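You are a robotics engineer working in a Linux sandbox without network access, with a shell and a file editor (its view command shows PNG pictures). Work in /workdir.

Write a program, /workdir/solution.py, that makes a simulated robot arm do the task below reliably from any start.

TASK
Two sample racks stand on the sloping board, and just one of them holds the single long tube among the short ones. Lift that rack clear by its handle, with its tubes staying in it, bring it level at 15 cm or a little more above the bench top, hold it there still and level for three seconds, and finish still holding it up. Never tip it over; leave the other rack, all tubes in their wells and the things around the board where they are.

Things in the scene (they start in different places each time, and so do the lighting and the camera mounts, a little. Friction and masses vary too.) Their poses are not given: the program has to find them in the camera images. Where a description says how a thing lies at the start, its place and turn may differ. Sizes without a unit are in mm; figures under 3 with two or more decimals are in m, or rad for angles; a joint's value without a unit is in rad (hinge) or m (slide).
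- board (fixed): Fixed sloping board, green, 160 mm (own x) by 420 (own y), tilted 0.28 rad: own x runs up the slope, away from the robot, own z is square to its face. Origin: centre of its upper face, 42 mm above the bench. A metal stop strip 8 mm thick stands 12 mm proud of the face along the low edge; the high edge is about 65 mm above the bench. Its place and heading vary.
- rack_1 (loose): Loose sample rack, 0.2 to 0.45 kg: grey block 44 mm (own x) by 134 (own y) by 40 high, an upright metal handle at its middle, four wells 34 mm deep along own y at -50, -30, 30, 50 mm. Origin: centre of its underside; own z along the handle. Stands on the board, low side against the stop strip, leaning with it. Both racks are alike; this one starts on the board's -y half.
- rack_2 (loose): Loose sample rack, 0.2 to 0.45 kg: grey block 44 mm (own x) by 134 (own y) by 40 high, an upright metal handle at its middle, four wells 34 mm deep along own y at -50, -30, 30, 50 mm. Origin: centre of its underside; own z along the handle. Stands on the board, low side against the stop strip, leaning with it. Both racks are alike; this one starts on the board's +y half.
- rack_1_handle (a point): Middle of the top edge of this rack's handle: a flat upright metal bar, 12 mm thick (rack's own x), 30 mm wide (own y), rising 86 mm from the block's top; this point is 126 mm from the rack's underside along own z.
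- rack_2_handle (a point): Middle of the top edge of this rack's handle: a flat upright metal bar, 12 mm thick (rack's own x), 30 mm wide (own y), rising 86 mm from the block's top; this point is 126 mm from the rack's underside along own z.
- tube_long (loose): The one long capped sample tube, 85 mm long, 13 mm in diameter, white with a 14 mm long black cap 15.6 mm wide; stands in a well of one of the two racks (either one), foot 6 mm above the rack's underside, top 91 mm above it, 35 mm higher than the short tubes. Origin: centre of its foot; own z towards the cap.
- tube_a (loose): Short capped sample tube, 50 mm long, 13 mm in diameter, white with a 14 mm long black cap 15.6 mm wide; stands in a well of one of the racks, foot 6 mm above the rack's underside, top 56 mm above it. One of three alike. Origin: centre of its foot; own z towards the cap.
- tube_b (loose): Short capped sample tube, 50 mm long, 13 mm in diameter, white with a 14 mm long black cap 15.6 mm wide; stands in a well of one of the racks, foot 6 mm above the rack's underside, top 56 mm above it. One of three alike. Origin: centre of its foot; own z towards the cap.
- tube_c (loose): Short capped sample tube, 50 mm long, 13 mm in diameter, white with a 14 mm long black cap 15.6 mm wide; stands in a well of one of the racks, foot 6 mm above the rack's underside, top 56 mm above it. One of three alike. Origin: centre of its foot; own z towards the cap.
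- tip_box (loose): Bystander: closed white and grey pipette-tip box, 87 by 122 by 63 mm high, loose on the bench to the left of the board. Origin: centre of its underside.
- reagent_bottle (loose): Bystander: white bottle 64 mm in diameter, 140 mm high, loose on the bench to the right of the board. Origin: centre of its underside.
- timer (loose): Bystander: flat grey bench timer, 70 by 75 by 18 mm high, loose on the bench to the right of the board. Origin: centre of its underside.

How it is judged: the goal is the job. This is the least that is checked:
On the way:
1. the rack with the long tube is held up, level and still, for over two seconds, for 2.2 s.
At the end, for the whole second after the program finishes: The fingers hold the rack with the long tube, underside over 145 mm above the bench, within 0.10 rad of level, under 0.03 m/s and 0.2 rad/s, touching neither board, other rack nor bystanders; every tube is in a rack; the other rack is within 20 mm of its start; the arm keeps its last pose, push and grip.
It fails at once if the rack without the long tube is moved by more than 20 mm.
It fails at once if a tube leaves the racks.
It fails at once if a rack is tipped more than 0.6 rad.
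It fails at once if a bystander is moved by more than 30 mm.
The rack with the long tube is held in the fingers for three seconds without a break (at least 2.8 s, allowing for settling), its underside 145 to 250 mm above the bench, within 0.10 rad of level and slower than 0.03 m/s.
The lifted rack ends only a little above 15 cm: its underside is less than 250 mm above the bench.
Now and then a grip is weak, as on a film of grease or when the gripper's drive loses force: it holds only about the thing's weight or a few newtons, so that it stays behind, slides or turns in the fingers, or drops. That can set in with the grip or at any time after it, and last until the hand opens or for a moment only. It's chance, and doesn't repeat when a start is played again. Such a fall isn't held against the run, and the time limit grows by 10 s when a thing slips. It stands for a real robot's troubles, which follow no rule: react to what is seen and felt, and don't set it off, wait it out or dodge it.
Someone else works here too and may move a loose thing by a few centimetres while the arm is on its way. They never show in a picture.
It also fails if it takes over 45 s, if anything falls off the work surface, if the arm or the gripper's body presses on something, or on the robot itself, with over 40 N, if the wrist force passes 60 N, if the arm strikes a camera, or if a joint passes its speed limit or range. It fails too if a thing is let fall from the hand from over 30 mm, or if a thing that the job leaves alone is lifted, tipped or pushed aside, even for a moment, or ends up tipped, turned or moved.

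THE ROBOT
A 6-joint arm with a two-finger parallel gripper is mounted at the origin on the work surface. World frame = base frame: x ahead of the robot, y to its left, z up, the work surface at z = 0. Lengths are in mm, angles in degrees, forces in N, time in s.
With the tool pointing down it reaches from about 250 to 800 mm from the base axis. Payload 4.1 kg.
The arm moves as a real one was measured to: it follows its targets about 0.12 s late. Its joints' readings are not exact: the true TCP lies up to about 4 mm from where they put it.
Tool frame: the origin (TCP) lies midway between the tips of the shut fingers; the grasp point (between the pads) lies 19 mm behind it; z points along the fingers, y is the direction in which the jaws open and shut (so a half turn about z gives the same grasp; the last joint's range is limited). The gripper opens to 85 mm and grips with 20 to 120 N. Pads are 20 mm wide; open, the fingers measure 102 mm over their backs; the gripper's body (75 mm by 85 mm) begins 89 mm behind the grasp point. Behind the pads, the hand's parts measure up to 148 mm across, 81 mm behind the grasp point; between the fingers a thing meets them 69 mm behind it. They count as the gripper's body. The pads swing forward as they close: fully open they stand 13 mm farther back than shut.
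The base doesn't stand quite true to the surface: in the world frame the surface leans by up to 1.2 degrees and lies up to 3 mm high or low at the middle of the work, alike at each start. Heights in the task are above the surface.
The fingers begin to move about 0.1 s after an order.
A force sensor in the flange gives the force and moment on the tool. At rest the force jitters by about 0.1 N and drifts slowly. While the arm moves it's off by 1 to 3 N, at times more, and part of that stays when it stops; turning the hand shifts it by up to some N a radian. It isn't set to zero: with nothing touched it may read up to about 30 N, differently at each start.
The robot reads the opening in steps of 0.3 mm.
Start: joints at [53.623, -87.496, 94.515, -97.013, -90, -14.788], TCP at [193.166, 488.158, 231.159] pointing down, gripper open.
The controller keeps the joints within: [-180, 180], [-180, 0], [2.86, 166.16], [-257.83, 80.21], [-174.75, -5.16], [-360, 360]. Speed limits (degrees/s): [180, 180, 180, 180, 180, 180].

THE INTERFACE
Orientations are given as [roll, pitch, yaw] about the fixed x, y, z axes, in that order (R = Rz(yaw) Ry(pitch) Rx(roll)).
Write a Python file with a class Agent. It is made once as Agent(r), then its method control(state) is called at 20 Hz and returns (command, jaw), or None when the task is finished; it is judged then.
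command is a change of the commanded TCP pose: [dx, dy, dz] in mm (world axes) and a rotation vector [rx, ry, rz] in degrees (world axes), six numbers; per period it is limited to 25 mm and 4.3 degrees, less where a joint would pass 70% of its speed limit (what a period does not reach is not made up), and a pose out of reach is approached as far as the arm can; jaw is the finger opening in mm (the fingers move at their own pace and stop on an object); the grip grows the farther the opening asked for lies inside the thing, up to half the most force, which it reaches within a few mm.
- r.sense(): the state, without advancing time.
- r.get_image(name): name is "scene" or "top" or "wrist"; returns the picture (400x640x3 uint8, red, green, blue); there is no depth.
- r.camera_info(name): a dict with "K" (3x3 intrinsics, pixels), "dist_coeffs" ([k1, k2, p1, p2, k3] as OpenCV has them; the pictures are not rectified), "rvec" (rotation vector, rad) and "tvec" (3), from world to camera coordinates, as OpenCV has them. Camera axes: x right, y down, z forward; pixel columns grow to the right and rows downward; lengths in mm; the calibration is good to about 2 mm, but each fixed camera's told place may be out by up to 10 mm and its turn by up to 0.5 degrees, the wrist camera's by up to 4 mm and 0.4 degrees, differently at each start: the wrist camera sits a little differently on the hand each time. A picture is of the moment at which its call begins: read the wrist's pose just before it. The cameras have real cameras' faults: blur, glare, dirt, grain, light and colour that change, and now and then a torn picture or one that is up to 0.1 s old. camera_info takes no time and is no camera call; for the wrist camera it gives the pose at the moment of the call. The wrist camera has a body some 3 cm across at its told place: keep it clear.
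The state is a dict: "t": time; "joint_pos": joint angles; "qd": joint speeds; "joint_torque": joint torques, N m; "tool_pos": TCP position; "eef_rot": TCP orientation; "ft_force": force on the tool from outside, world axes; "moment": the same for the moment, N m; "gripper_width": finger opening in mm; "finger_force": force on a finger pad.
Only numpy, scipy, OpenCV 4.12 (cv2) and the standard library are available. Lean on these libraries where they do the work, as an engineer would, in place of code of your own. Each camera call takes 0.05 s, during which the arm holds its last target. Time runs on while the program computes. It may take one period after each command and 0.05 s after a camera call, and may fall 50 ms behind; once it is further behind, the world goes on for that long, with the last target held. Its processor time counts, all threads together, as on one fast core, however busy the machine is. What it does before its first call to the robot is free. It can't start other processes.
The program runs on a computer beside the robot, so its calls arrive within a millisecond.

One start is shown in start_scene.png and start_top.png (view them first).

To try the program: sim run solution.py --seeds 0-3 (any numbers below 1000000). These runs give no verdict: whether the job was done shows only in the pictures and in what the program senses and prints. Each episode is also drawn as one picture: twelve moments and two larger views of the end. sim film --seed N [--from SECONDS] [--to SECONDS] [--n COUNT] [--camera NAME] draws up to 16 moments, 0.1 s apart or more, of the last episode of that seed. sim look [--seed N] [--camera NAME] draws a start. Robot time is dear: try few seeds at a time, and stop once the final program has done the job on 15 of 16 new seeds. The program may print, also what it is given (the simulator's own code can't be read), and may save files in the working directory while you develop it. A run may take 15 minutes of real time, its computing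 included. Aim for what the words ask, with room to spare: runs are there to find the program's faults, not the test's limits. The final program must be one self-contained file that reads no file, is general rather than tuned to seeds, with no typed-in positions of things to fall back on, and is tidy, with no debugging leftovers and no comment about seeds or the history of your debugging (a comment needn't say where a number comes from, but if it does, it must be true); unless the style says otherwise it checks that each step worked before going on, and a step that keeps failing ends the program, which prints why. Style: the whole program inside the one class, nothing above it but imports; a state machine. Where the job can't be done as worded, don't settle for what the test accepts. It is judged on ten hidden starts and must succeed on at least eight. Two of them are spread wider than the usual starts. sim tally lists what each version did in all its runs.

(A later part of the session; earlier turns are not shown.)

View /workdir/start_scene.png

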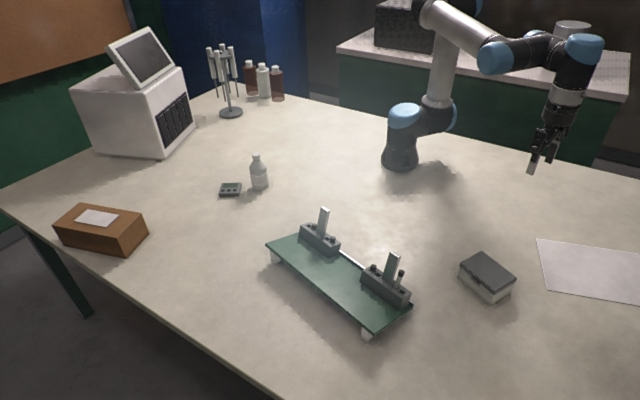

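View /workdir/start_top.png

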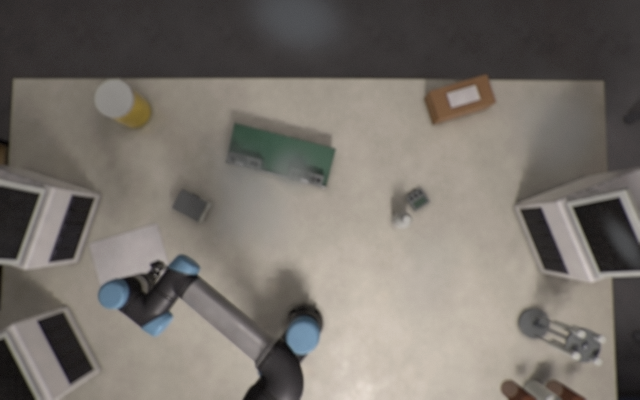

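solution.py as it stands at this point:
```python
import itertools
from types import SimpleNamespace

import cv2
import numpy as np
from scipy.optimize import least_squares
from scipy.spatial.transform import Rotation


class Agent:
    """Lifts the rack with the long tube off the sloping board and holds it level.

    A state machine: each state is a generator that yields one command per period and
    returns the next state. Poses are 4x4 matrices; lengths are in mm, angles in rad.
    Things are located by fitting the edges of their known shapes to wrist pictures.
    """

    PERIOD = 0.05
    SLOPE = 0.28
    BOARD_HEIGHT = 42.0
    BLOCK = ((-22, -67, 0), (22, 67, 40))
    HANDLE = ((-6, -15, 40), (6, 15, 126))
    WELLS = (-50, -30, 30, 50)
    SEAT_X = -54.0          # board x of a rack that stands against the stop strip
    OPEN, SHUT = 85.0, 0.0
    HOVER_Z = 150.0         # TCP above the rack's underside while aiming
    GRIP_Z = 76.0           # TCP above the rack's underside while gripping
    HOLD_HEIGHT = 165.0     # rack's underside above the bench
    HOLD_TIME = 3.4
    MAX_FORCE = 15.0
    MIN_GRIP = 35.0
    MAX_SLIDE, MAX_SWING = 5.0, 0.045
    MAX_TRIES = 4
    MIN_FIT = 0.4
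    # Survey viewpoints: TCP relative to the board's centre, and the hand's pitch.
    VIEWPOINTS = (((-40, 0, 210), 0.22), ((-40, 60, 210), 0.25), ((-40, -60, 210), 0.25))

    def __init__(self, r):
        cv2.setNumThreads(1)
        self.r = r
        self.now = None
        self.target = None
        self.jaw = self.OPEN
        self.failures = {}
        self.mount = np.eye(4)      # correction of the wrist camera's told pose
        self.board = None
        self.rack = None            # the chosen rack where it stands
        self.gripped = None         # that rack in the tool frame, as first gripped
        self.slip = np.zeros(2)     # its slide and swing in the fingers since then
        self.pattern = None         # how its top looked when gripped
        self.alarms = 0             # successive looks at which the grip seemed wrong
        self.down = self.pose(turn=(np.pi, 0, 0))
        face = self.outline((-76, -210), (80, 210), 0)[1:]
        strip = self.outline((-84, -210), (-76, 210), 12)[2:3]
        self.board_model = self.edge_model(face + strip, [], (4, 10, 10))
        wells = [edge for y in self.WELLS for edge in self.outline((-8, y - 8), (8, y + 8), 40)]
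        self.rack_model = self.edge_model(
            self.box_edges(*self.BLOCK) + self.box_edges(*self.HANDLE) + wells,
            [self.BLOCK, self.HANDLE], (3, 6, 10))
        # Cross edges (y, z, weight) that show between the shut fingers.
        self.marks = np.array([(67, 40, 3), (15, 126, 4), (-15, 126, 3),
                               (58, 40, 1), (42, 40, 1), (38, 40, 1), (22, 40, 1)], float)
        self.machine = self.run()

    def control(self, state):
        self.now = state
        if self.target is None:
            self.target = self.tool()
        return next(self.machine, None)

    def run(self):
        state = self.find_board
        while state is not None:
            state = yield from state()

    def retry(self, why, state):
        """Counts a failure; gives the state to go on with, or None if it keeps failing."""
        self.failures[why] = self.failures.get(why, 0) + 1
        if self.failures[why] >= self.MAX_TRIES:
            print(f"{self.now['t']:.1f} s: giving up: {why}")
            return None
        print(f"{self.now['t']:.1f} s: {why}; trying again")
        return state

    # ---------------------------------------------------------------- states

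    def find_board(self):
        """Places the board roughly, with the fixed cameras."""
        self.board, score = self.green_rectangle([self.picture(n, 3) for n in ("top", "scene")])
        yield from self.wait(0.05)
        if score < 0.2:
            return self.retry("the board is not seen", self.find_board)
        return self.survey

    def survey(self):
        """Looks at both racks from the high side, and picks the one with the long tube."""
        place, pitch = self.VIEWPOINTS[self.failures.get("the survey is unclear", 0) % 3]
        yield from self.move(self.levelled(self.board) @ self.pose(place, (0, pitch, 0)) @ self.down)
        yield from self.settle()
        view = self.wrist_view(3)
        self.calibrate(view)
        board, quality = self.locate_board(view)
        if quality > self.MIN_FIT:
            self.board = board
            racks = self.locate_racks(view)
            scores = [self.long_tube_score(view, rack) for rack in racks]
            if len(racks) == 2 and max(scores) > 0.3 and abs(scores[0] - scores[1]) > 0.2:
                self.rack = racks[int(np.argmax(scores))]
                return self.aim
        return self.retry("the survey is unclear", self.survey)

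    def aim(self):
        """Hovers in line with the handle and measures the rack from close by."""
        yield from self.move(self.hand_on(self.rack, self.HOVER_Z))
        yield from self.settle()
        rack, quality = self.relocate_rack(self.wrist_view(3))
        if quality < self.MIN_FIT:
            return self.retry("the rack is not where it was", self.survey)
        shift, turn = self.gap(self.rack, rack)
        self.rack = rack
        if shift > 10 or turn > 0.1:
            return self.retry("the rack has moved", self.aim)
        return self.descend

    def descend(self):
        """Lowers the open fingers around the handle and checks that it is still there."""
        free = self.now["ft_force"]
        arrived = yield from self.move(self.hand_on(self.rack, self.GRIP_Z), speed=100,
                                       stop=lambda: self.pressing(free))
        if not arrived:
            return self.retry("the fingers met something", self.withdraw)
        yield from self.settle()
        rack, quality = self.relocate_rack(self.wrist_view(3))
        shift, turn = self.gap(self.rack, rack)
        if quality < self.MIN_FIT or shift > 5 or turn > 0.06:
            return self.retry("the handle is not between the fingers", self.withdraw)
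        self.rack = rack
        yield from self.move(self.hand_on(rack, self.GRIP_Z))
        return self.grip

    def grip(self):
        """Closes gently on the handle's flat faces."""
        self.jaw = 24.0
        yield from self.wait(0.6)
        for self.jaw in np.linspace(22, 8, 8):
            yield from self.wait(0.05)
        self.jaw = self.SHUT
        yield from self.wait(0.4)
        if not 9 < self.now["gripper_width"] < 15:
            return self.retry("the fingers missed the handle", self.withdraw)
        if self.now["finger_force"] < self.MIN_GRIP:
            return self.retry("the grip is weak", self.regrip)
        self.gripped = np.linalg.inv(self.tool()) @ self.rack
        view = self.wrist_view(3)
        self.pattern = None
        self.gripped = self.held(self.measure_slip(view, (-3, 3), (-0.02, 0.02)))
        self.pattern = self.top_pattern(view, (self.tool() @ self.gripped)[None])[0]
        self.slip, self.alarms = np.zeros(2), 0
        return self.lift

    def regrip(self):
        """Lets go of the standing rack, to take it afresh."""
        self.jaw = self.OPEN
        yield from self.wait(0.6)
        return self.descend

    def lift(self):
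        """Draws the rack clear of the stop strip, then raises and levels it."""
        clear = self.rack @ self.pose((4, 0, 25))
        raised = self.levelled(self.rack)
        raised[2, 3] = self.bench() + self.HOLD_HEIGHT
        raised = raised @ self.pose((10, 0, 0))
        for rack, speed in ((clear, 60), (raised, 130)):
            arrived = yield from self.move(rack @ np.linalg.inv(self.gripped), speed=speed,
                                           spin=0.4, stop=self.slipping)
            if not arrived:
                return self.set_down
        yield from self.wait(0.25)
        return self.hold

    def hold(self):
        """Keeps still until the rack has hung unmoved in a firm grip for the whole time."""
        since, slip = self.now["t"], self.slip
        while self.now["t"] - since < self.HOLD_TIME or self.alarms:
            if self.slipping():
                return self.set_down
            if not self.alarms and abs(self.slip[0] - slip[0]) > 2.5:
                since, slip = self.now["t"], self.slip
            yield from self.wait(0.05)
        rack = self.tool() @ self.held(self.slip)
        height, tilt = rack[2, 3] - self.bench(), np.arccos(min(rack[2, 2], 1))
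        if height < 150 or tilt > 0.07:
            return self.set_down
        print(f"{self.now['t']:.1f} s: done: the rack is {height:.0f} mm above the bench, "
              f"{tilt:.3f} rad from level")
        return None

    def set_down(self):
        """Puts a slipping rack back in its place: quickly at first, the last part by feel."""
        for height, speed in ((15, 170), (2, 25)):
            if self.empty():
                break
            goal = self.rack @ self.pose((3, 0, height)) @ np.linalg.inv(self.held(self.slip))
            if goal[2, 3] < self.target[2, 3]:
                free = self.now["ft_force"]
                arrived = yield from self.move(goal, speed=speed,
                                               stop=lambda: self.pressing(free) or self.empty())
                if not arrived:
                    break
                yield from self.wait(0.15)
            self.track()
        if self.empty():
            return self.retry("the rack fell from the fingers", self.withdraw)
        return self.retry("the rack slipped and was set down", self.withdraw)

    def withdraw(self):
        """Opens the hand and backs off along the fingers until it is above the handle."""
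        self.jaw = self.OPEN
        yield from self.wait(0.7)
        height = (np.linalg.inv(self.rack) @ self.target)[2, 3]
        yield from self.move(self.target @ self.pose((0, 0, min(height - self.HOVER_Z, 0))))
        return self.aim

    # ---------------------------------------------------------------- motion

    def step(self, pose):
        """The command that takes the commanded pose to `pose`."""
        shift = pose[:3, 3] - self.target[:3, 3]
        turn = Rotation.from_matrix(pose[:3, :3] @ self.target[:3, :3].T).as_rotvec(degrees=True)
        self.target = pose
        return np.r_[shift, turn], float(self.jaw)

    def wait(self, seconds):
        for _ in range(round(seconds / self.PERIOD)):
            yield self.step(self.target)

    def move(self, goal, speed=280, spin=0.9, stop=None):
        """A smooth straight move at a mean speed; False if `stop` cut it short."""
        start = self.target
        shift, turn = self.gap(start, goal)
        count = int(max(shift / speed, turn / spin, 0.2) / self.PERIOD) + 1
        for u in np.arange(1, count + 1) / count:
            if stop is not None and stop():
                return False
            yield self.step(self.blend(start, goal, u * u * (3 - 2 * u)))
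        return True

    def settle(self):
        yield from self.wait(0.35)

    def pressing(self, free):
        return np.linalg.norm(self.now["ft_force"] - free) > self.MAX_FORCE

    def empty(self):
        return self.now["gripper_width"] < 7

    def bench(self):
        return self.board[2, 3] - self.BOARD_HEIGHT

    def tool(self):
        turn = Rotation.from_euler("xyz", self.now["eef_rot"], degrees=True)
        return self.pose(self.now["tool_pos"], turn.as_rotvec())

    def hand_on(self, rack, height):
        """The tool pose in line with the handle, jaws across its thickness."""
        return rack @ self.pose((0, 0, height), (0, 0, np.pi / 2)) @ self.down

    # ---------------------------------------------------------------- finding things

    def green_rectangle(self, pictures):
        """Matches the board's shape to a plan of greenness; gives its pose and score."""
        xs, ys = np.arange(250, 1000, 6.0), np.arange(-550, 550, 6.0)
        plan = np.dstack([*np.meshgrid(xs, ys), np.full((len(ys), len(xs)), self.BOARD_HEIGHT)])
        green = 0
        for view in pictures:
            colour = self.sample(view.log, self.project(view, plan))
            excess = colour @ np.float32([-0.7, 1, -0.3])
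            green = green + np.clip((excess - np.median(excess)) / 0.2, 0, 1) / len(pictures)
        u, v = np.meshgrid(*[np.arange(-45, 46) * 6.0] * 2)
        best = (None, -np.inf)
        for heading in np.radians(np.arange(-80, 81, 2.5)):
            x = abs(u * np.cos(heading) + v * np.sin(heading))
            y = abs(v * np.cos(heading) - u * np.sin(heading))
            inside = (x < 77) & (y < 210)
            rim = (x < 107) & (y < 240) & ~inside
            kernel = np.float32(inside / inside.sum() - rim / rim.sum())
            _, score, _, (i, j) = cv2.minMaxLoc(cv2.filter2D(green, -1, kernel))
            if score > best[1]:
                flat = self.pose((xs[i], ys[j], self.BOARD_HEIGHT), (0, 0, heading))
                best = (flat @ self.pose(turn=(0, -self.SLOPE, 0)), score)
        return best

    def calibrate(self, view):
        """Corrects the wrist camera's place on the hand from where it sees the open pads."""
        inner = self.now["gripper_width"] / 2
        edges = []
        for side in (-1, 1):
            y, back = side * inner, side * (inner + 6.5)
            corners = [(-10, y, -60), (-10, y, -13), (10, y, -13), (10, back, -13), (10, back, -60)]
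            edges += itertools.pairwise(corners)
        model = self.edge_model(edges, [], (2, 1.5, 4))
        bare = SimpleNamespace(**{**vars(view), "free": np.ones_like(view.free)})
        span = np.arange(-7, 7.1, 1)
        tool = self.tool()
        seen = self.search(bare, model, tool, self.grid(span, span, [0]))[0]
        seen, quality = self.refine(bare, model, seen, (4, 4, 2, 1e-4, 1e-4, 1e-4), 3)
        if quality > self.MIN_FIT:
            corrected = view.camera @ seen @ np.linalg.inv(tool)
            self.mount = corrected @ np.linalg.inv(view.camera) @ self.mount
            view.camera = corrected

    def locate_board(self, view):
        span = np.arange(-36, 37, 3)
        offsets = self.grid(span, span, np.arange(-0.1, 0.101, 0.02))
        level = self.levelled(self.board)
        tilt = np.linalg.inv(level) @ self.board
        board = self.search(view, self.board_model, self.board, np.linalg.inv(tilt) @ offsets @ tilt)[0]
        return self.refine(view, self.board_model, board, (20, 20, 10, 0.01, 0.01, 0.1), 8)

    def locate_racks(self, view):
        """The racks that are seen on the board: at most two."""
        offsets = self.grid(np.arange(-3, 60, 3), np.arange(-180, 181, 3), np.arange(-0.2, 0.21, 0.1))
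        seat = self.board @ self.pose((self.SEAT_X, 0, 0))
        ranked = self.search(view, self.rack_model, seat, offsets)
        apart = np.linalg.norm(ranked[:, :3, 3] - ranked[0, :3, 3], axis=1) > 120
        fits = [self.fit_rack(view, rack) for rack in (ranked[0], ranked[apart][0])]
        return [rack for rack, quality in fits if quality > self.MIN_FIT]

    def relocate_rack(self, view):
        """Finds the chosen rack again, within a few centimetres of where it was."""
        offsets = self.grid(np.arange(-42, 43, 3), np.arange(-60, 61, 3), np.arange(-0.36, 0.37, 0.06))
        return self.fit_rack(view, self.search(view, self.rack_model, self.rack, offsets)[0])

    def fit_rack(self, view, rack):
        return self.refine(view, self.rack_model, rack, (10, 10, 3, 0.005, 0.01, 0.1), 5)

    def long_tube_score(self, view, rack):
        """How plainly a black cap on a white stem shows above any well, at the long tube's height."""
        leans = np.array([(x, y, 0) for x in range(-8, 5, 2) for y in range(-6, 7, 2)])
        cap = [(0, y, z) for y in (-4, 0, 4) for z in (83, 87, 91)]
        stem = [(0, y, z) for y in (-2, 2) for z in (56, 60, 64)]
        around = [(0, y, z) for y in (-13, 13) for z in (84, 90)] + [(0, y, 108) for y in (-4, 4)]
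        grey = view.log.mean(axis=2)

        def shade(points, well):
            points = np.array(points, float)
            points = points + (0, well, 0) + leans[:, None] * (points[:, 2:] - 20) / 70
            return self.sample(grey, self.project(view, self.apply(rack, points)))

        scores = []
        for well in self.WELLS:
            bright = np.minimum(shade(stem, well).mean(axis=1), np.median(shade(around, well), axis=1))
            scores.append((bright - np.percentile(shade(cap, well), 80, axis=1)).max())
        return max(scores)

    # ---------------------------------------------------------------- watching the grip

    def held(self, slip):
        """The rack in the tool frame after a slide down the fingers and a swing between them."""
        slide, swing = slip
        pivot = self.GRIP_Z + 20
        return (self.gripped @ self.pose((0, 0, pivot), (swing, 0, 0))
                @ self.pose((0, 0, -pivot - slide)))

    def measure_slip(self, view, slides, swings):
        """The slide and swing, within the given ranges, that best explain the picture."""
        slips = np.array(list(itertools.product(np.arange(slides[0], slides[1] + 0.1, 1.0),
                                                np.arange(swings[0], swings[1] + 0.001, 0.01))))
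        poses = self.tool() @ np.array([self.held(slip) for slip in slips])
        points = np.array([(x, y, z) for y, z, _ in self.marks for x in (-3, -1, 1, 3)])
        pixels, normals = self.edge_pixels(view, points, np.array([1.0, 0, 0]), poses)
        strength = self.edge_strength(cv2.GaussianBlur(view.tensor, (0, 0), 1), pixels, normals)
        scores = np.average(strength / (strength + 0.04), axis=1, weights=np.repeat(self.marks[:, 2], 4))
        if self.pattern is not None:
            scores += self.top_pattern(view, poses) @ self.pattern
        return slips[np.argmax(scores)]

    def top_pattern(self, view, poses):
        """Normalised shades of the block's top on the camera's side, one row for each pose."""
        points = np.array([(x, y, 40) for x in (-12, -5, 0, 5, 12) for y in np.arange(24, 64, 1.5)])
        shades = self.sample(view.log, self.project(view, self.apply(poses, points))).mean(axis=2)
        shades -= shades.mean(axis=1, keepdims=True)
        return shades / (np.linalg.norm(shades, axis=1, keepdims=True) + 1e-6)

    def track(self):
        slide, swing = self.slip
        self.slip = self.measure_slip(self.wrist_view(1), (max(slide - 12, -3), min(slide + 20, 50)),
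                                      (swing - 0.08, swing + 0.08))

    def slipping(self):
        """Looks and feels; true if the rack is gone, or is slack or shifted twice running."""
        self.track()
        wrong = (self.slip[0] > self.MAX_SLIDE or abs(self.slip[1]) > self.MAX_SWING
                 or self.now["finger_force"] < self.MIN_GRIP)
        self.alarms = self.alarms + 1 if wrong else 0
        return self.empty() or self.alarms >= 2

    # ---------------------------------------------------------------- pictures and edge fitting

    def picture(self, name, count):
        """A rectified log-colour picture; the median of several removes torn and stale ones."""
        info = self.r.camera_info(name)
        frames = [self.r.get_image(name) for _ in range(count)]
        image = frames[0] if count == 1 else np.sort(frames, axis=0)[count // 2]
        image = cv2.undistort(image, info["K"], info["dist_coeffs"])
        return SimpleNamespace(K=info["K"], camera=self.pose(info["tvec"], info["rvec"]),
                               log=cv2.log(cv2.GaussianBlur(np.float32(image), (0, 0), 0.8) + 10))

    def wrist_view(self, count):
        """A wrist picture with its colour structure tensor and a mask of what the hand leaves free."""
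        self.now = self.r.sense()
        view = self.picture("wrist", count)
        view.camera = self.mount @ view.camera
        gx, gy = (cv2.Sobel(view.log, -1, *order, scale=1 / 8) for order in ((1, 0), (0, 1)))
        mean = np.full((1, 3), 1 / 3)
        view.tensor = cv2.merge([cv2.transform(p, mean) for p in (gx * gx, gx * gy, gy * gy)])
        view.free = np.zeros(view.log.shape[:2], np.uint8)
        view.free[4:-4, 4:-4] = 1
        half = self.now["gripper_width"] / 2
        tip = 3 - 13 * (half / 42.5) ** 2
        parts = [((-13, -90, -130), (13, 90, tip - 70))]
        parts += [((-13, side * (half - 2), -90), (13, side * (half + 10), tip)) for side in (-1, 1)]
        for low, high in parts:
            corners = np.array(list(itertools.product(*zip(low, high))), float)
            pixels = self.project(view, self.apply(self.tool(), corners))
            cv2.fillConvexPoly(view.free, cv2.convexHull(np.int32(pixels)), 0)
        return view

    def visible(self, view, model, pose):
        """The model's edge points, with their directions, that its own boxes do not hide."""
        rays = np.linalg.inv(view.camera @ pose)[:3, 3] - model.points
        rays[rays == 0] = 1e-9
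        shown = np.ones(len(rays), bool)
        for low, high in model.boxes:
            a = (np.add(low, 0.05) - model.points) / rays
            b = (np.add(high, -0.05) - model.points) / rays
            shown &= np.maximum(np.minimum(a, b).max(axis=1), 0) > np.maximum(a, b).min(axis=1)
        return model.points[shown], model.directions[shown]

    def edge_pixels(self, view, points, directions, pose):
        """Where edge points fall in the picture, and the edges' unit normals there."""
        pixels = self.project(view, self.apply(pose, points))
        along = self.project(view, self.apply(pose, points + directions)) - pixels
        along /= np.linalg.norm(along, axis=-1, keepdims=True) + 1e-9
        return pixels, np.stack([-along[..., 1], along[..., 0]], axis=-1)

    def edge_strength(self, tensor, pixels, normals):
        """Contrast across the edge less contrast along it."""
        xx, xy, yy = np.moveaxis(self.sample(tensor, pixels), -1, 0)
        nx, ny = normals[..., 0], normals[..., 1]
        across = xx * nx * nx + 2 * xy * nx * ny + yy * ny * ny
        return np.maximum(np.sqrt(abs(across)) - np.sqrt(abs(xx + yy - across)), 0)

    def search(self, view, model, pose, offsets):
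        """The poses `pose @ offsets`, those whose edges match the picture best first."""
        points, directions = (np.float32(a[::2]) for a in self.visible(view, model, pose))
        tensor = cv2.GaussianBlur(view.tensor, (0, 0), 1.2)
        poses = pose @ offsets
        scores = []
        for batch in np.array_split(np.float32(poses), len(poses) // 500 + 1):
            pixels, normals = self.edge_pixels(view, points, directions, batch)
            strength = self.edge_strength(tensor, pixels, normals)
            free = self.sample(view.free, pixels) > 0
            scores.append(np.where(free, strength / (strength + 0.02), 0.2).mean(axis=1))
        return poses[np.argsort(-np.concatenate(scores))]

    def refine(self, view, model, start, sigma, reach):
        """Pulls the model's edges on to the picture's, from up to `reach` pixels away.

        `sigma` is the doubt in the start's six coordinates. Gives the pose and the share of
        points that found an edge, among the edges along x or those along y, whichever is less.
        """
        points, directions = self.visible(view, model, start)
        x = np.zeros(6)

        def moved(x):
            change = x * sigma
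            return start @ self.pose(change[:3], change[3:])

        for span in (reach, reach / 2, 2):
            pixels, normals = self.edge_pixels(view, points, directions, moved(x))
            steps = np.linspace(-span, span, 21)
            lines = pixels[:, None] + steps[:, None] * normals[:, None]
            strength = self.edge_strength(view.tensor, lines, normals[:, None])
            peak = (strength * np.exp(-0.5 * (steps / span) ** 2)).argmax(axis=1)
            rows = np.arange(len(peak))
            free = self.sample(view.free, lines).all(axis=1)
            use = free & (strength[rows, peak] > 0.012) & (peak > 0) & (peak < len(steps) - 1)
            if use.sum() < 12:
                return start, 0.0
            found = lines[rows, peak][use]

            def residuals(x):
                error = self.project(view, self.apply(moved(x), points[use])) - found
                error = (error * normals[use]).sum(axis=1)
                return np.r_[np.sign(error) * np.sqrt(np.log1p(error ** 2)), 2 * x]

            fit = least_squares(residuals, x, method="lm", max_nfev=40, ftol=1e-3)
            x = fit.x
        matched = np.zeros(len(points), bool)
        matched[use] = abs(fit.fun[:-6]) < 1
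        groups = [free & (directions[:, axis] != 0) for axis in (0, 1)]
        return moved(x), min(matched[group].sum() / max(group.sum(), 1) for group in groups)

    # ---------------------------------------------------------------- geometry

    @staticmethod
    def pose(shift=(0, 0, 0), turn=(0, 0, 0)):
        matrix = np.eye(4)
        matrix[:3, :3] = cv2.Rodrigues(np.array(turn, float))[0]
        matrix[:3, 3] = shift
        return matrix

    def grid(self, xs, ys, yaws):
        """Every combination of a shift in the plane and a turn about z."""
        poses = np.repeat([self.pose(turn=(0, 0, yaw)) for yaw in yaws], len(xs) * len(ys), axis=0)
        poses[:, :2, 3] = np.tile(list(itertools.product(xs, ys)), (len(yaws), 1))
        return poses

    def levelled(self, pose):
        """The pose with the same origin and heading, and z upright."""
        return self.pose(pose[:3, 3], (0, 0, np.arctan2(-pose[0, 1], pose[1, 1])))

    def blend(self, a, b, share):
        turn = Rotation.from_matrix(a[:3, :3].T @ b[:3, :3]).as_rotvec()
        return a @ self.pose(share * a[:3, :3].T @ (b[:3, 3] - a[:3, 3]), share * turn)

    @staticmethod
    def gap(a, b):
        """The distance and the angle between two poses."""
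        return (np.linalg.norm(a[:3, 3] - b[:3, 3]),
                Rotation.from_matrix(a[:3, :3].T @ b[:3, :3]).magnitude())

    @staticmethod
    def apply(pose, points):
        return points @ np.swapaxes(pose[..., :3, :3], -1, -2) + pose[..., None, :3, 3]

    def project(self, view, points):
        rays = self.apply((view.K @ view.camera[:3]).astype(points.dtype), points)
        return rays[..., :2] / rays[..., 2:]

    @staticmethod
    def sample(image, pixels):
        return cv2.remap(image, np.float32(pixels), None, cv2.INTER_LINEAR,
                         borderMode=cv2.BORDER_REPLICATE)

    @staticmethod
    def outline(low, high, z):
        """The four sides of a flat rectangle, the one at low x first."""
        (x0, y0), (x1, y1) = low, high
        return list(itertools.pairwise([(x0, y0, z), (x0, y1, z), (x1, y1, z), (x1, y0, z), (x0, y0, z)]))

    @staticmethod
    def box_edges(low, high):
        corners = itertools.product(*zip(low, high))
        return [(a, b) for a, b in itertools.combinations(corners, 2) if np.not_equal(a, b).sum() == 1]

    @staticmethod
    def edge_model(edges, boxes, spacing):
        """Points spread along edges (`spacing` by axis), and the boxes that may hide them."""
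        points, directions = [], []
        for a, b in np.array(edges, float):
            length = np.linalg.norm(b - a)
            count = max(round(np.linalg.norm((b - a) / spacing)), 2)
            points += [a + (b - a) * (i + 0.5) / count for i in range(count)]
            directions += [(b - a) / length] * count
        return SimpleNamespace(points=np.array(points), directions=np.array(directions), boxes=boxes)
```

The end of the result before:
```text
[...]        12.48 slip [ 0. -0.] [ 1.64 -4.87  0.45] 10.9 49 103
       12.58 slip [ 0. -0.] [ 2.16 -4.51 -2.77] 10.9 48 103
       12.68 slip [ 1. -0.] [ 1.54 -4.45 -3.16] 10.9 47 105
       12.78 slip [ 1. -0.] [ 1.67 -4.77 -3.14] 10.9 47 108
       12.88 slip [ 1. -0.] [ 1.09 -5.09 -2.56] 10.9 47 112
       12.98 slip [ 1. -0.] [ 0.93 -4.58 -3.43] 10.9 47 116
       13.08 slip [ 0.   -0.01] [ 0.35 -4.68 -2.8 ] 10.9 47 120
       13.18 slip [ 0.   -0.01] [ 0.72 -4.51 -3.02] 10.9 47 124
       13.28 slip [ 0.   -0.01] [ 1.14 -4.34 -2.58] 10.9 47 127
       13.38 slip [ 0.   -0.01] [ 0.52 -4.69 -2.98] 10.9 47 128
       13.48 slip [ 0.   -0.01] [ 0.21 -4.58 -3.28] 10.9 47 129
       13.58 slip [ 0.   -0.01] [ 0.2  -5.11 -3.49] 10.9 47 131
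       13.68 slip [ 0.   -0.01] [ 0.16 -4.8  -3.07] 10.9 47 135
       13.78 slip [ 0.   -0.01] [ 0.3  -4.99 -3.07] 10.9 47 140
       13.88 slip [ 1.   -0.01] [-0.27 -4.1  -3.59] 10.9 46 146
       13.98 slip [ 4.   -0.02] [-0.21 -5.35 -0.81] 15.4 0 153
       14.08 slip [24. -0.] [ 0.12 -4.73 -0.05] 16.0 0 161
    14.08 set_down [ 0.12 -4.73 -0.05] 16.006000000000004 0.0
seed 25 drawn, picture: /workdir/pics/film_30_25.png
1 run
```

```bash
cd /workdir; sim film --seed 24 --from 12.7 --to 13.9 --n 12; sim film --seed 25 --from 13.8 --to 14.4 --n 8 --camera wrist; sim tally
```

View /workdir/pics/film_27_22.png

View /workdir/pics/film_29_23.png

View /workdir/pics/film_29_24.png

```text
picture: /workdir/pics/part_0_24.png
picture: /workdir/pics/part_1_25.png
version 1, probe.py: 6 runs, on seeds 0-5; peak wrist force 0 N, highest fall 0 mm, largest shift of a thing to be left alone 0 mm
version 2, probe.py: 6 runs, on seeds 0-5; peak wrist force 2 N, highest fall 0 mm, largest shift of a thing to be left alone 0 mm
version 3, dev.py: 4 runs, on seeds 0-3; peak wrist force 7 N, highest fall 0 mm, largest shift of a thing to be left alone 0 mm
version 4, dev.py: 8 runs, on seeds 6-13; peak wrist force 8 N, highest fall 0 mm, largest shift of a thing to be left alone 0 mm
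version 5, f1.py: 2 runs, on seeds 20-21; peak wrist force 7 N, highest fall 3 mm, largest shift of a thing to be left alone 0 mm
version 6, f1.py: 1 runs, on seeds 22; peak wrist force 4 N, highest fall 91 mm, largest shift of a thing to be left alone 0 mm
version 7, f1.py: 2 runs, on seeds 23-24; peak wrist force 4 N, highest fall 96 mm, largest shift of a thing to be left alone 0 mm
version 8, f1.py: 1 runs, on seeds 25; peak wrist force 66 N, highest fall 34 mm, largest shift of a thing to be left alone 0 mm
The program as it stands hasn't run.
```

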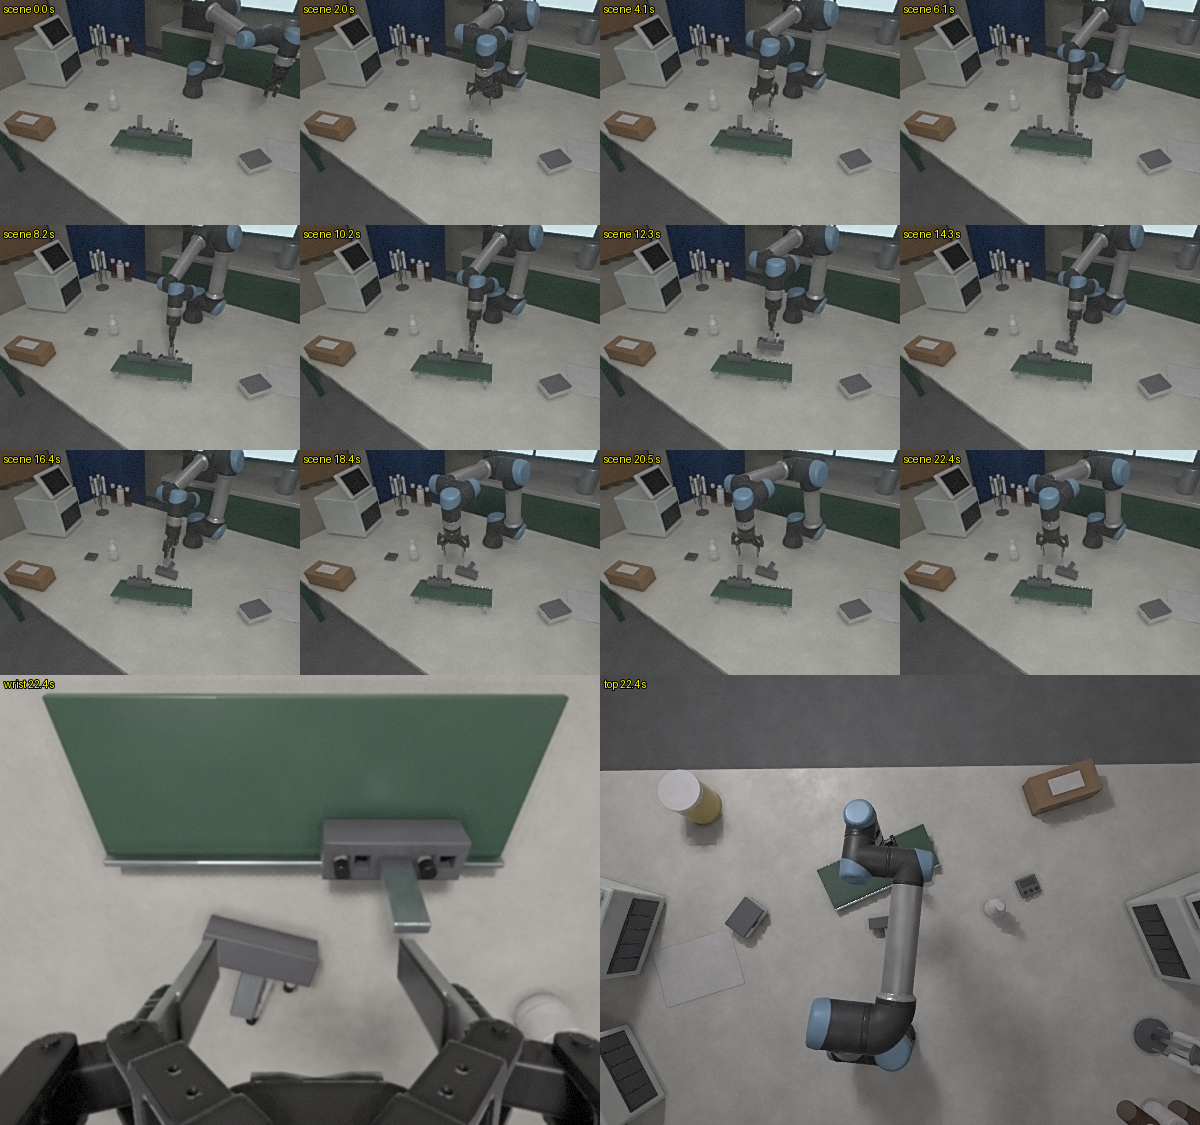

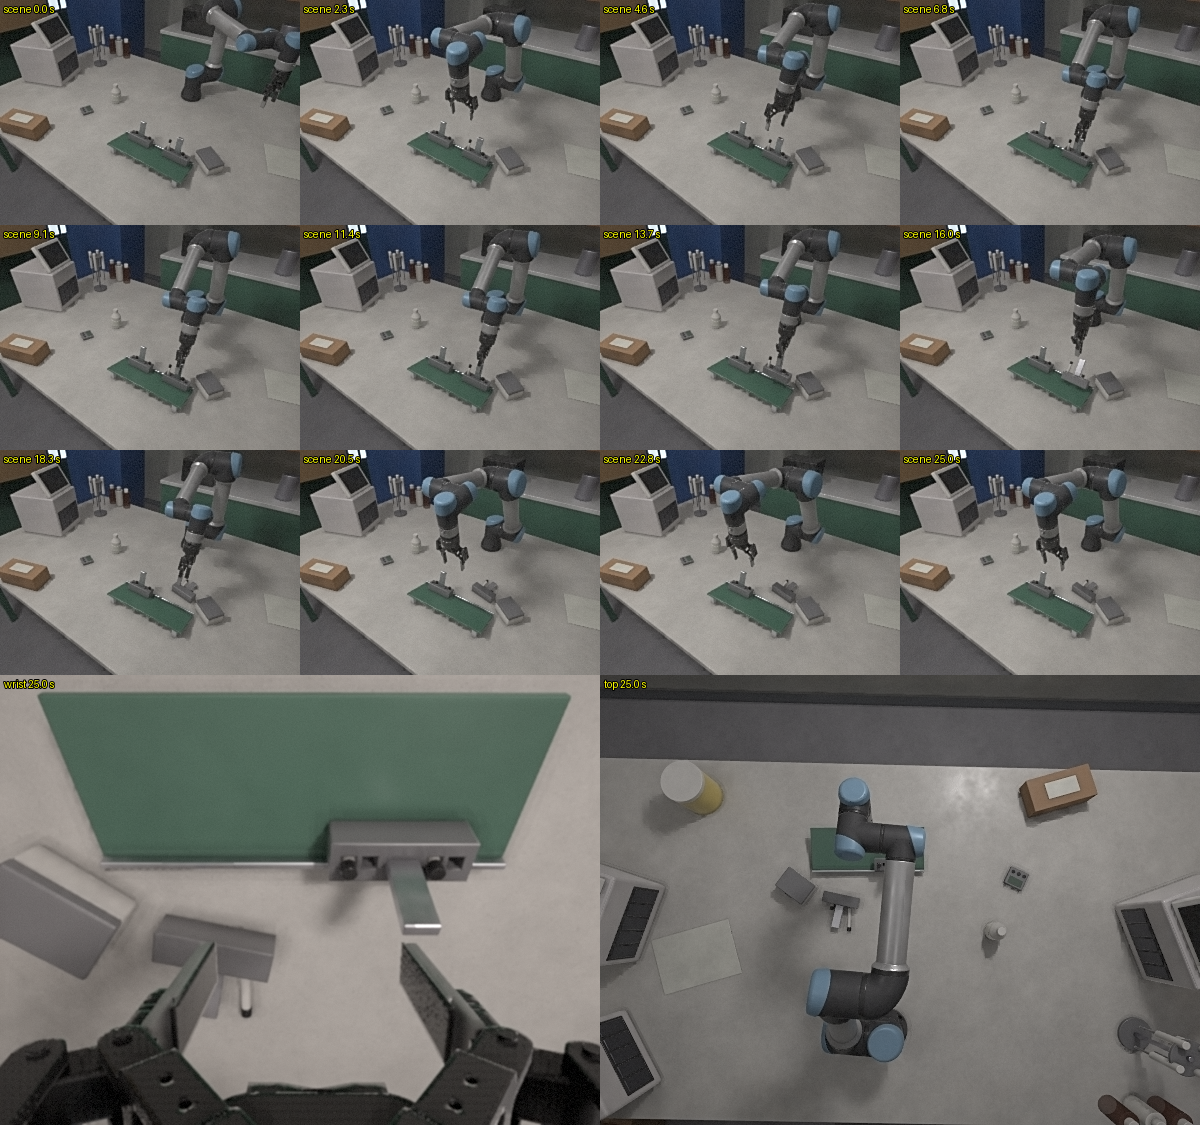

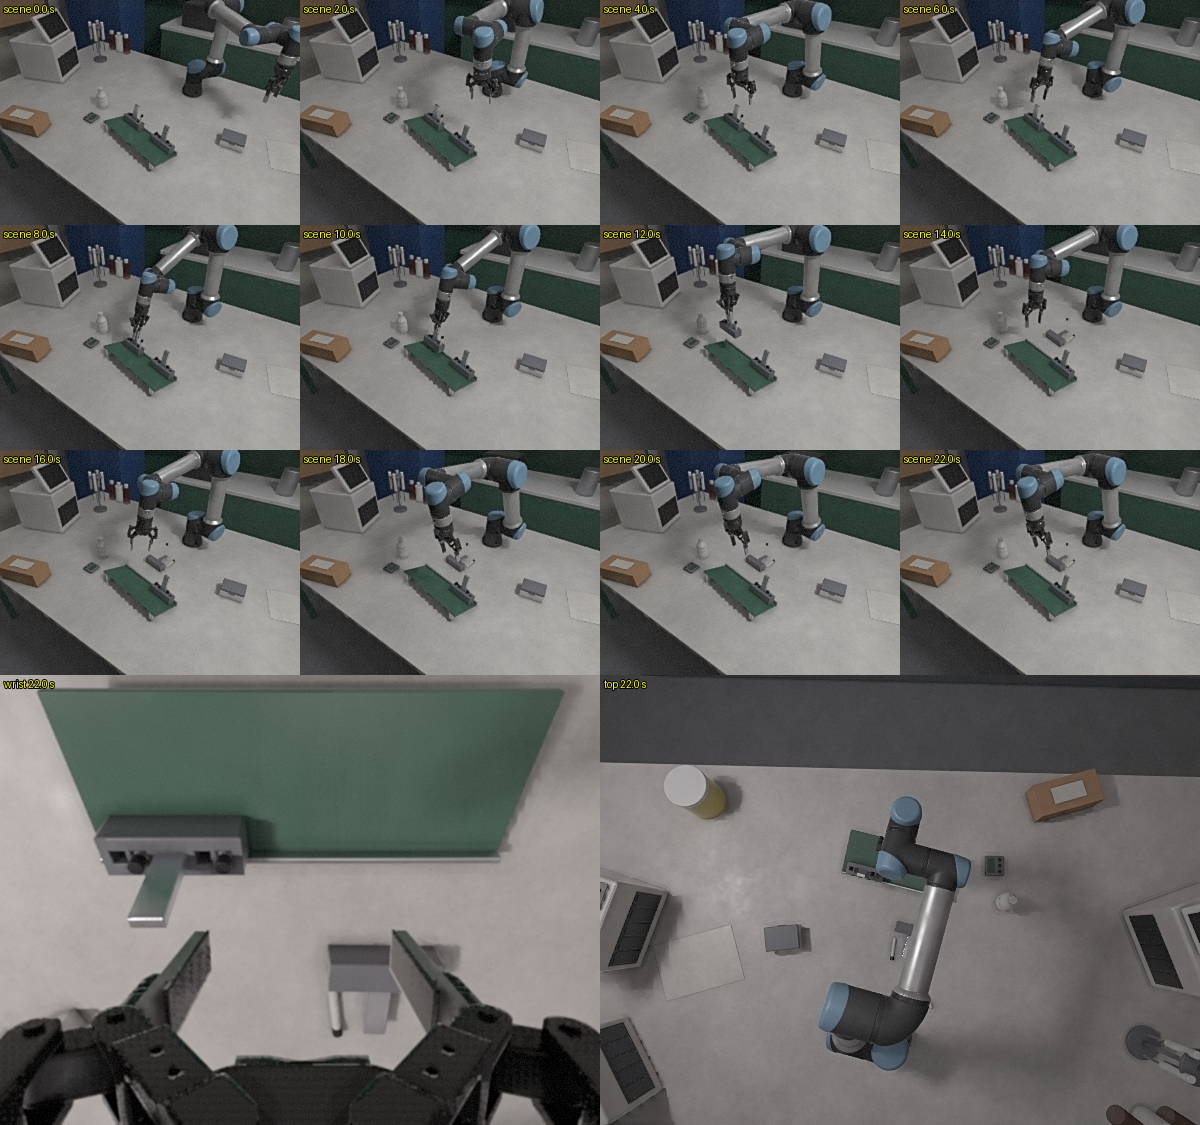

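```bash
cd /workdir; python3 - <<'E'
s=open('solution.py').read()
def rep(a,b):
    global s
    assert s.count(a)==1,a
    s=s.replace(a,b)
def between(a,b,new):
    global s
    i=s.index(a);j=s.index(b,i);s=s[:i]+new+s[j:]
rep('''    OPEN, SHUT''','''    PERCH = (-60.0, 32.0)   # bench x, z of a rack that rests level, across strip and slope
    OPEN, SHUT''')
between('''    def lift(self):''','''    def hold(self):''','''    def lift(self):
        """Draws the rack clear of the stop strip, levels it and raises it.

        It is held above the perch, where it would land flat if it fell.
        """
        perch = self.perch()
        legs = ((self.rack @ self.pose((3, 0, 20)), 60),
                (perch @ self.pose((0, 0, 35)), 60),
                (self.levelled(perch @ self.pose((0, 0, self.HOLD_HEIGHT - self.PERCH[1]))), 160))
        for rack, speed in legs:
            arrived = yield from self.move(rack @ np.linalg.inv(self.gripped), speed=speed,
                                           spin=0.5, stop=self.slipping)
            if not arrived:
                return self.set_down
        yield from self.wait(0.25)
        return self.hold

''')
rep("height, tilt = rack[2, 3] - self.bench(), np.arccos(min(rack[2, 2], 1))","height, tilt = (np.linalg.inv(self.bench()) @ rack)[2, 3], np.arccos(min(rack[2, 2], 1))")
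between('''    def set_down(self):''','''    def withdraw''','''    def set_down(self):
        """Puts a slipping rack back in its place: quickly at first, the last part by feel."""
        for height, speed in ((60, 170), (20, 80), (2, 30)):
            self.track()
            if self.empty():
                return self.dropped
            goal = self.rack @ self.pose((3, 0, height)) @ np.linalg.inv(self.held(self.slip))
            if goal[2, 3] < self.target[2, 3]:
                free = self.now["ft_force"]
                arrived = yield from self.move(goal, speed=speed,
                                               stop=lambda: self.pressing(free) or self.empty())
                if not arrived:
                    yield self.step(self.tool())
                    if self.empty():
                        return self.dropped
                    break
        yield from self.wait(0.15)
        return self.retry("the rack slipped and was set down", self.withdraw)

    def dropped(self):
        """Makes sure that the fingers are empty before they open."""
        yield from self.wait(0.4)
        if not self.empty():
            return self.retry("the grip came and went", self.set_down)
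        return self.retry("the rack fell from the fingers", self.withdraw)

''')
rep('''        if not arrived:
            return self.retry("the fingers met something", self.withdraw)''','''        if not arrived:
            yield self.step(self.tool())
            return self.retry("the fingers met something", self.withdraw)''')
rep('''        """The command that takes the commanded pose to `pose`."""
''','''        """The command that takes the commanded pose to `pose`, or as far as one period allows."""
        shift, turn = self.gap(self.target, pose)
        pose = self.blend(self.target, pose, 1 / max(shift / 24, turn / 0.074, 1))
''')
between('''    def settle(self):''','''    def pressing''','''    def travel(self, goal):
        """Moves through free space and comes to rest; makes up what the arm fell short by."""
        for _ in range(3):
            yield from self.move(goal)
            yield from self.wait(self.SETTLE_TIME)
            shift, turn = self.gap(self.tool(), goal)
            if shift < 2 and turn < 0.01:
                return True
            self.target = self.tool()
        return False

''')
rep('''    MAX_FORCE =''','''    SETTLE_TIME = 0.35
    MAX_FORCE =''')
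rep('''        yield from self.move(self.levelled(self.board) @ self.pose(place, (0, pitch, 0)) @ self.down)
        yield from self.settle()
''','''        yield from self.travel(self.levelled(self.board) @ self.pose(place, (0, pitch, 0)) @ self.down)
''')
rep('''        yield from self.move(self.hand_on(self.rack, self.HOVER_Z))
        yield from self.settle()
''','''        if not (yield from self.travel(self.hand_on(self.rack, self.HOVER_Z))):
            return self.retry("the arm does not reach the rack", self.survey)
''')
rep("yield from self.settle()","yield from self.wait(self.SETTLE_TIME)")
between('''    def empty(self):''','''    def tool(self):''','''    def empty(self):
        return self.now["gripper_width"] < 7 or self.now["finger_force"] < 0.5

    def bench(self):
        """The frame on the bench top under the board's centre, with the board's heading."""
        return self.board @ self.pose(turn=(0, self.SLOPE, 0)) @ self.pose((0, 0, -self.BOARD_HEIGHT))

    def perch(self):
        """The pose of the chosen rack if it rested level, on the stop strip and the slope."""
        y = (np.linalg.inv(self.bench()) @ self.rack)[1, 3]
        return self.bench() @ self.pose((self.PERCH[0], y, self.PERCH[1]))

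''')
between('''    def relocate_rack''','''    def fit_rack''','''    def relocate_rack(self, view):
        """Finds the chosen rack again near where it was, on the slope or on the perch."""
        ys = np.arange(-60, 61, 3)
        perch = self.perch()
        seat = self.board @ self.pose((self.SEAT_X, (np.linalg.inv(self.board) @ perch)[1, 3], 0))
        if self.gap(self.rack, seat)[1] < self.gap(self.rack, perch)[1]:
            seat = self.rack
        poses = np.concatenate([seat @ self.grid(np.arange(-42, 43, 3), ys, np.arange(-6, 7) * 0.06),
                                perch @ self.grid(np.arange(-9, 7, 3), ys, np.arange(-2, 3) * 0.06)])
        rack = self.search(view, self.rack_model, self.rack, np.linalg.inv(self.rack) @ poses)[0]
        return self.fit_rack(view, rack, tilt=0.01 if rack[2, 2] < 0.985 else 0.08)

''')
rep('''    def fit_rack(self, view, rack):
        return self.refine(view, self.rack_model, rack, (10, 10, 3, 0.005, 0.01, 0.1), 5)''','''    def fit_rack(self, view, rack, tilt=0.01):
        return self.refine(view, self.rack_model, rack, (10, 10, 3, 0.005, tilt, 0.1), 5)''')
open('solution.py','w').write(s)
E
cat > mk.sh <<'E'
(cat solution.py hook.py fault.py; echo "STAGE,DELAY,DUR,JAW=$1") > f1.py; sim run f1.py --seeds $2 | cut -c1-150 | grep -v -e tube
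E
sh mk.sh "'hold',.5,.6,12.2" 22-24
```

```text
seed 22: ran (23.43 s, 1.48 s of it while the program computed)
  peaks (forces smoothed over 0.04 s; joint_speed as a share of its limit): {'wrist_N': 3.73, 'joint_speed': 0.61}
  printed:
    0.00 find_board [ -2.28  -5.9  -10.41] 85.466 0.0
    0.40 survey [ -2.24  -5.8  -10.56] 85.466 0.0
       fit [578.23  39.33 252.17] [-180.     12.61   22.5 ] 0.75
       fit [615.59  54.94  42.69] [ -0.29 -16.36  24.11] 0.81
       fit [530.14 113.74  26.05] [ -0.22 -16.15  24.14] 0.83
       fit [601.01 -45.68  27.46] [ -0.38 -16.98  24.14] 0.81
    2.90 aim [-2.78 -4.81 -9.8 ] 84.86200000000001 0.0
       fit [532.71 113.81  27.69] [ -0.42 -16.5   24.28] 0.71
    5.45 descend [ -0.66  -6.57 -10.17] 84.86200000000001 0.0
       fit [532.48 113.64  27.72] [ -0.48 -16.94  24.29] 0.81
    7.35 grip [ -1.13  -6.87 -10.53] 84.86200000000001 0.0
    8.75 lift [-2.43 -6.03 -7.57] 10.570000000000002 59.5
    12.45 hold [ -1.33  -6.87 -13.18] 10.570000000000002 58.6
       13.25 slip [ 1. -0.] [ -1.17  -6.9  -10.77] 12.1 0 242
    13.25 set_down [ -1.17  -6.9  -10.77] 12.08 0.0
       13.30 slip [5.   0.02] [ -1.14  -6.66 -10.29] 12.1 0 242
    id -2.28
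    13.30 dropped [ -1.14  -6.66 -10.29] 12.08 0.0
    13.8 s: the rack fell from the fingers; trying again
    13.75 withdraw [ -1.22  -6.66 -10.6 ] 0.30200000000000005 0.0
    14.70 aim [ -1.45  -6.8  -10.47] 84.86200000000001 0.0
       fit [523.14 102.22  28.35] [-0.41 -0.42 23.94] 0.44
    15.4 s: the rack has moved; trying again
    15.40 aim [ -1.03  -6.54 -10.13] 84.86200000000001 0.0
       fit [533.75 106.89  27.71] [ -0.88 -15.86  26.13] 0.35
    16.3 s: the rack is not where it was; trying again
    16.34 survey [ -1.5   -6.87 -10.61] 84.86200000000001 0.0
       fit [579.    38.63 252.78] [-180.     12.6    24.03] 1.0
       fit [615.65  55.16  42.61] [ -0.37 -16.47  24.13] 0.75
       fit [601.3  -45.37  27.87] [ -0.42 -17.14  24.03] 0.8
       fit [574.36  94.56  33.3 ] [  3.59 -16.05  10.08] 0.24
    18.7 s: the survey is unclear; trying again
    18.74 survey [ -2.72  -4.93 -10.18] 84.86200000000001 0.0
       fit [554.7   93.66 252.62] [180.    14.32  24.03] 1.0
       fit [615.76  55.65  42.41] [ -0.4  -16.53  24.08] 0.71
       fit [601.72 -45.52  26.51] [ -0.52 -16.59  24.32] 0.74
       fit [578.55 100.99  35.05] [  3.18 -16.23  11.43] 0.22
    19.8 s: the survey is unclear; trying again
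    19.76 survey [ -3.04  -4.99 -10.11] 84.86200000000001 0.0
       fit [603.55 -15.43 252.38] [-180.     14.33   23.96] 1.0
       fit [614.71  55.16  42.68] [ -0.56 -16.53  24.28] 0.74
       fit [600.18 -45.77  27.58] [ -0.57 -16.94  24.29] 0.77
       fit [574.49  75.13  30.84] [  2.67 -16.11  12.85] 0.35
    20.9 s: the survey is unclear; trying again
    20.89 survey [ -3.17  -4.56 -10.01] 84.86200000000001 0.0
       fit [578.23  38.82 252.74] [180.    12.6   24.12] 1.0
       fit [615.48  55.27  42.58] [ -0.39 -16.55  24.12] 0.73
       fit [601.18 -45.3   27.94] [ -0.49 -17.14  24.42] 0.78
       fit [573.37  94.39  32.61] [  3.5  -16.17  10.4 ] 0.31
    21.8 s: giving up: the survey is unclear
seed 23: ran (22.72 s, 0.97 s of it while the program computed)
  peaks (forces smoothed over 0.04 s; joint_speed as a share of its limit): {'wrist_N': 4.28, 'joint_speed': 0.65}
  printed:
    0.00 find_board [-7.36  4.49 -0.79] 85.466 0.0
    0.35 survey [-7.63  4.56 -0.87] 85.466 0.0
       fit [629.54  85.32 255.75] [-180.     12.61    0.  ] 1.0
       fit [666.08  89.26  44.09] [ -0.27 -16.18   2.29] 0.75
       fit [615.14  -6.05  28.01] [ -0.6  -16.02   3.01] 0.76
       fit [606.36 208.88  26.5 ] [ -0.09 -15.85   1.97] 0.81
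    2.85 aim [-9.86 -0.82 -1.55] 84.86200000000001 0.0
       fit [610.08 207.92  29.4 ] [ -0.24 -16.42   2.35] 0.72
    5.32 descend [-8.26  6.59  0.7 ] 84.86200000000001 0.0
       fit [609.82 207.97  29.46] [ -0.15 -16.97   2.06] 0.9
    7.20 grip [-8.4   6.52  0.49] 84.86200000000001 0.0
    8.60 lift [-8.57  5.96  2.96] 10.570000000000002 59.6
    12.30 hold [-8.82  6.87 -4.83] 10.570000000000002 58.8
       13.10 slip [ 3.   -0.01] [-8.63  7.09 -1.65] 12.1 0 243
    13.10 set_down [-8.63  7.09 -1.65] 12.08 0.0
       13.15 slip [23. -0.] [-8.54  6.86 -1.54] 12.1 0 243
    id -7.36
    13.15 dropped [-8.54  6.86 -1.54] 12.08 0.2
    13.6 s: the rack fell from the fingers; trying again
    13.60 withdraw [-8.39  6.82 -1.18] 0.30200000000000005 0.0
    14.55 aim [-8.56  6.8  -1.32] 84.86200000000001 0.0
       fit [601.26 205.52  29.54] [ -0.26 -17.2    2.2 ] 0.36
    15.8 s: the rack is not where it was; trying again
    15.85 survey [-8.67  6.57  0.36] 84.86200000000001 0.0
       fit [626.43  87.72 254.99] [179.98  12.6    2.21] 1.0
       fit [665.73  89.37  43.08] [ -0.31 -16.21   2.31] 0.71
       fit [615.47  -5.88  27.68] [ -0.46 -16.07   2.33] 0.79
       fit [644.99 204.62  40.23] [ -0.18 -16.17   2.4 ] 0.27
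    18.3 s: the survey is unclear; trying again
    18.31 survey [-9.69 -0.58 -1.72] 84.86200000000001 0.0
       fit [623.51 147.73 253.21] [179.98  14.32   2.23] 1.0
       fit [665.92  89.78  43.27] [ -0.18 -16.26   2.18] 0.36
    19.2 s: the survey is unclear; trying again
    19.21 survey [-9.27 -1.39 -1.59] 84.86200000000001 0.0
       fit [628.1   27.84 252.99] [179.98  14.32   2.21] 1.0
       fit [665.03  89.21  42.6 ] [ -0.34 -16.36   2.35] 0.67
       fit [614.62  -5.72  27.04] [ -0.61 -15.95   3.11] 0.8
       fit [648.13 197.4   38.86] [ -1.51 -16.22   6.75] 0.29
    20.2 s: the survey is unclear; trying again
    20.16 survey [-9.59 -0.57 -1.83] 84.86200000000001 0.0
       fit [625.07  87.64 252.63] [179.98  12.61   2.26] 1.0
       fit [665.58  89.5   42.68] [ -0.33 -16.35   2.35] 0.71
       fit [614.72  -6.09  26.05] [ -0.59 -16.1    2.86] 0.77
       fit [641.56 203.82  37.34] [  0.83 -16.12  -1.34] 0.27
    21.0 s: giving up: the survey is unclear
seed 24: ran (28.97 s, 0.92 s of it while the program computed)
  peaks (forces smoothed over 0.04 s; joint_speed as a share of its limit): {'wrist_N': 3.64, 'joint_speed': 0.65}
  printed:
    0.00 find_board [-0.84 -1.37  2.51] 85.466 0.0
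    0.40 survey [-0.75 -1.41  2.45] 85.466 0.0
       fit [592.3   -5.32 251.52] [-180.     12.61  -12.5 ] 1.0
       fit [632.81 -17.39  43.13] [ -0.24 -16.32 -12.62] 0.43
       fit [605.96 112.52  27.28] [ -0.34 -16.45 -11.71] 0.84
       fit [ 557.85 -112.2    26.68] [ -0.29 -16.43 -11.99] 0.73
    3.05 aim [0.87 0.86 2.5 ] 84.86200000000001 0.0
       fit [ 556.97 -112.27   28.97] [ -0.34 -16.68 -11.93] 0.9
    5.59 descend [-1.13 -1.5   1.87] 84.86200000000001 0.0
       fit [ 556.94 -112.34   28.83] [ -0.3  -16.75 -11.98] 0.78
    7.43 grip [-1.48 -1.37  2.  ] 84.86200000000001 0.0
    8.83 lift [-1.13 -1.33  3.94] 10.570000000000002 59.4
    12.43 hold [-1.34 -1.62 -0.59] 10.570000000000002 58.8
       13.23 slip [ 2. -0.] [-1.16 -1.74  2.2 ] 12.1 0 241
    13.23 set_down [-1.16 -1.74  2.2 ] 12.08 0.0
       13.28 slip [16.    0.01] [-0.99 -1.68  2.54] 12.1 0 241
    id -0.84
    13.28 dropped [-0.99 -1.68  2.54] 12.08 0.0
    13.7 s: the rack fell from the fingers; trying again
    13.73 withdraw [-0.88 -1.59  2.34] 0.30200000000000005 0.0
    14.68 aim [-1.29 -1.67  2.21] 84.86200000000001 0.0
       fit [ 539.12 -113.76   33.08] [ -0.28   7.23 -11.69] 0.93
    16.0 s: the rack has moved; trying again
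    15.98 aim [-1.22 -1.82  1.96] 84.86200000000001 0.0
       fit [ 541.99 -114.11   32.54] [ -0.27   1.12 -11.66] 0.71
    17.1 s: the rack has moved; trying again
    17.12 aim [-1.38 -1.4   2.78] 84.86200000000001 0.0
       fit [ 541.97 -114.27   32.99] [ -0.15   1.53 -11.61] 0.85
    18.00 descend [-0.79 -1.86  2.54] 84.86200000000001 0.0
       fit [ 541.6  -114.39   32.17] [ -0.28   1.61 -11.71] 0.76
    19.88 grip [-1.01 -1.7   3.03] 84.86200000000001 0.0
    21.27 lift [-1.6  -1.86  5.37] 10.570000000000002 59.6
    24.27 hold [-1.29 -1.35 -0.35] 10.570000000000002 58.9
    27.7 s: done: the rack is 165 mm above the bench, 0.000 rad from level
seed 22 drawn, picture: /workdir/pics/film_33_22.png
seed 23 drawn, picture: /workdir/pics/film_33_23.png
seed 24 drawn, picture: /workdir/pics/film_33_24.png
3 run
```

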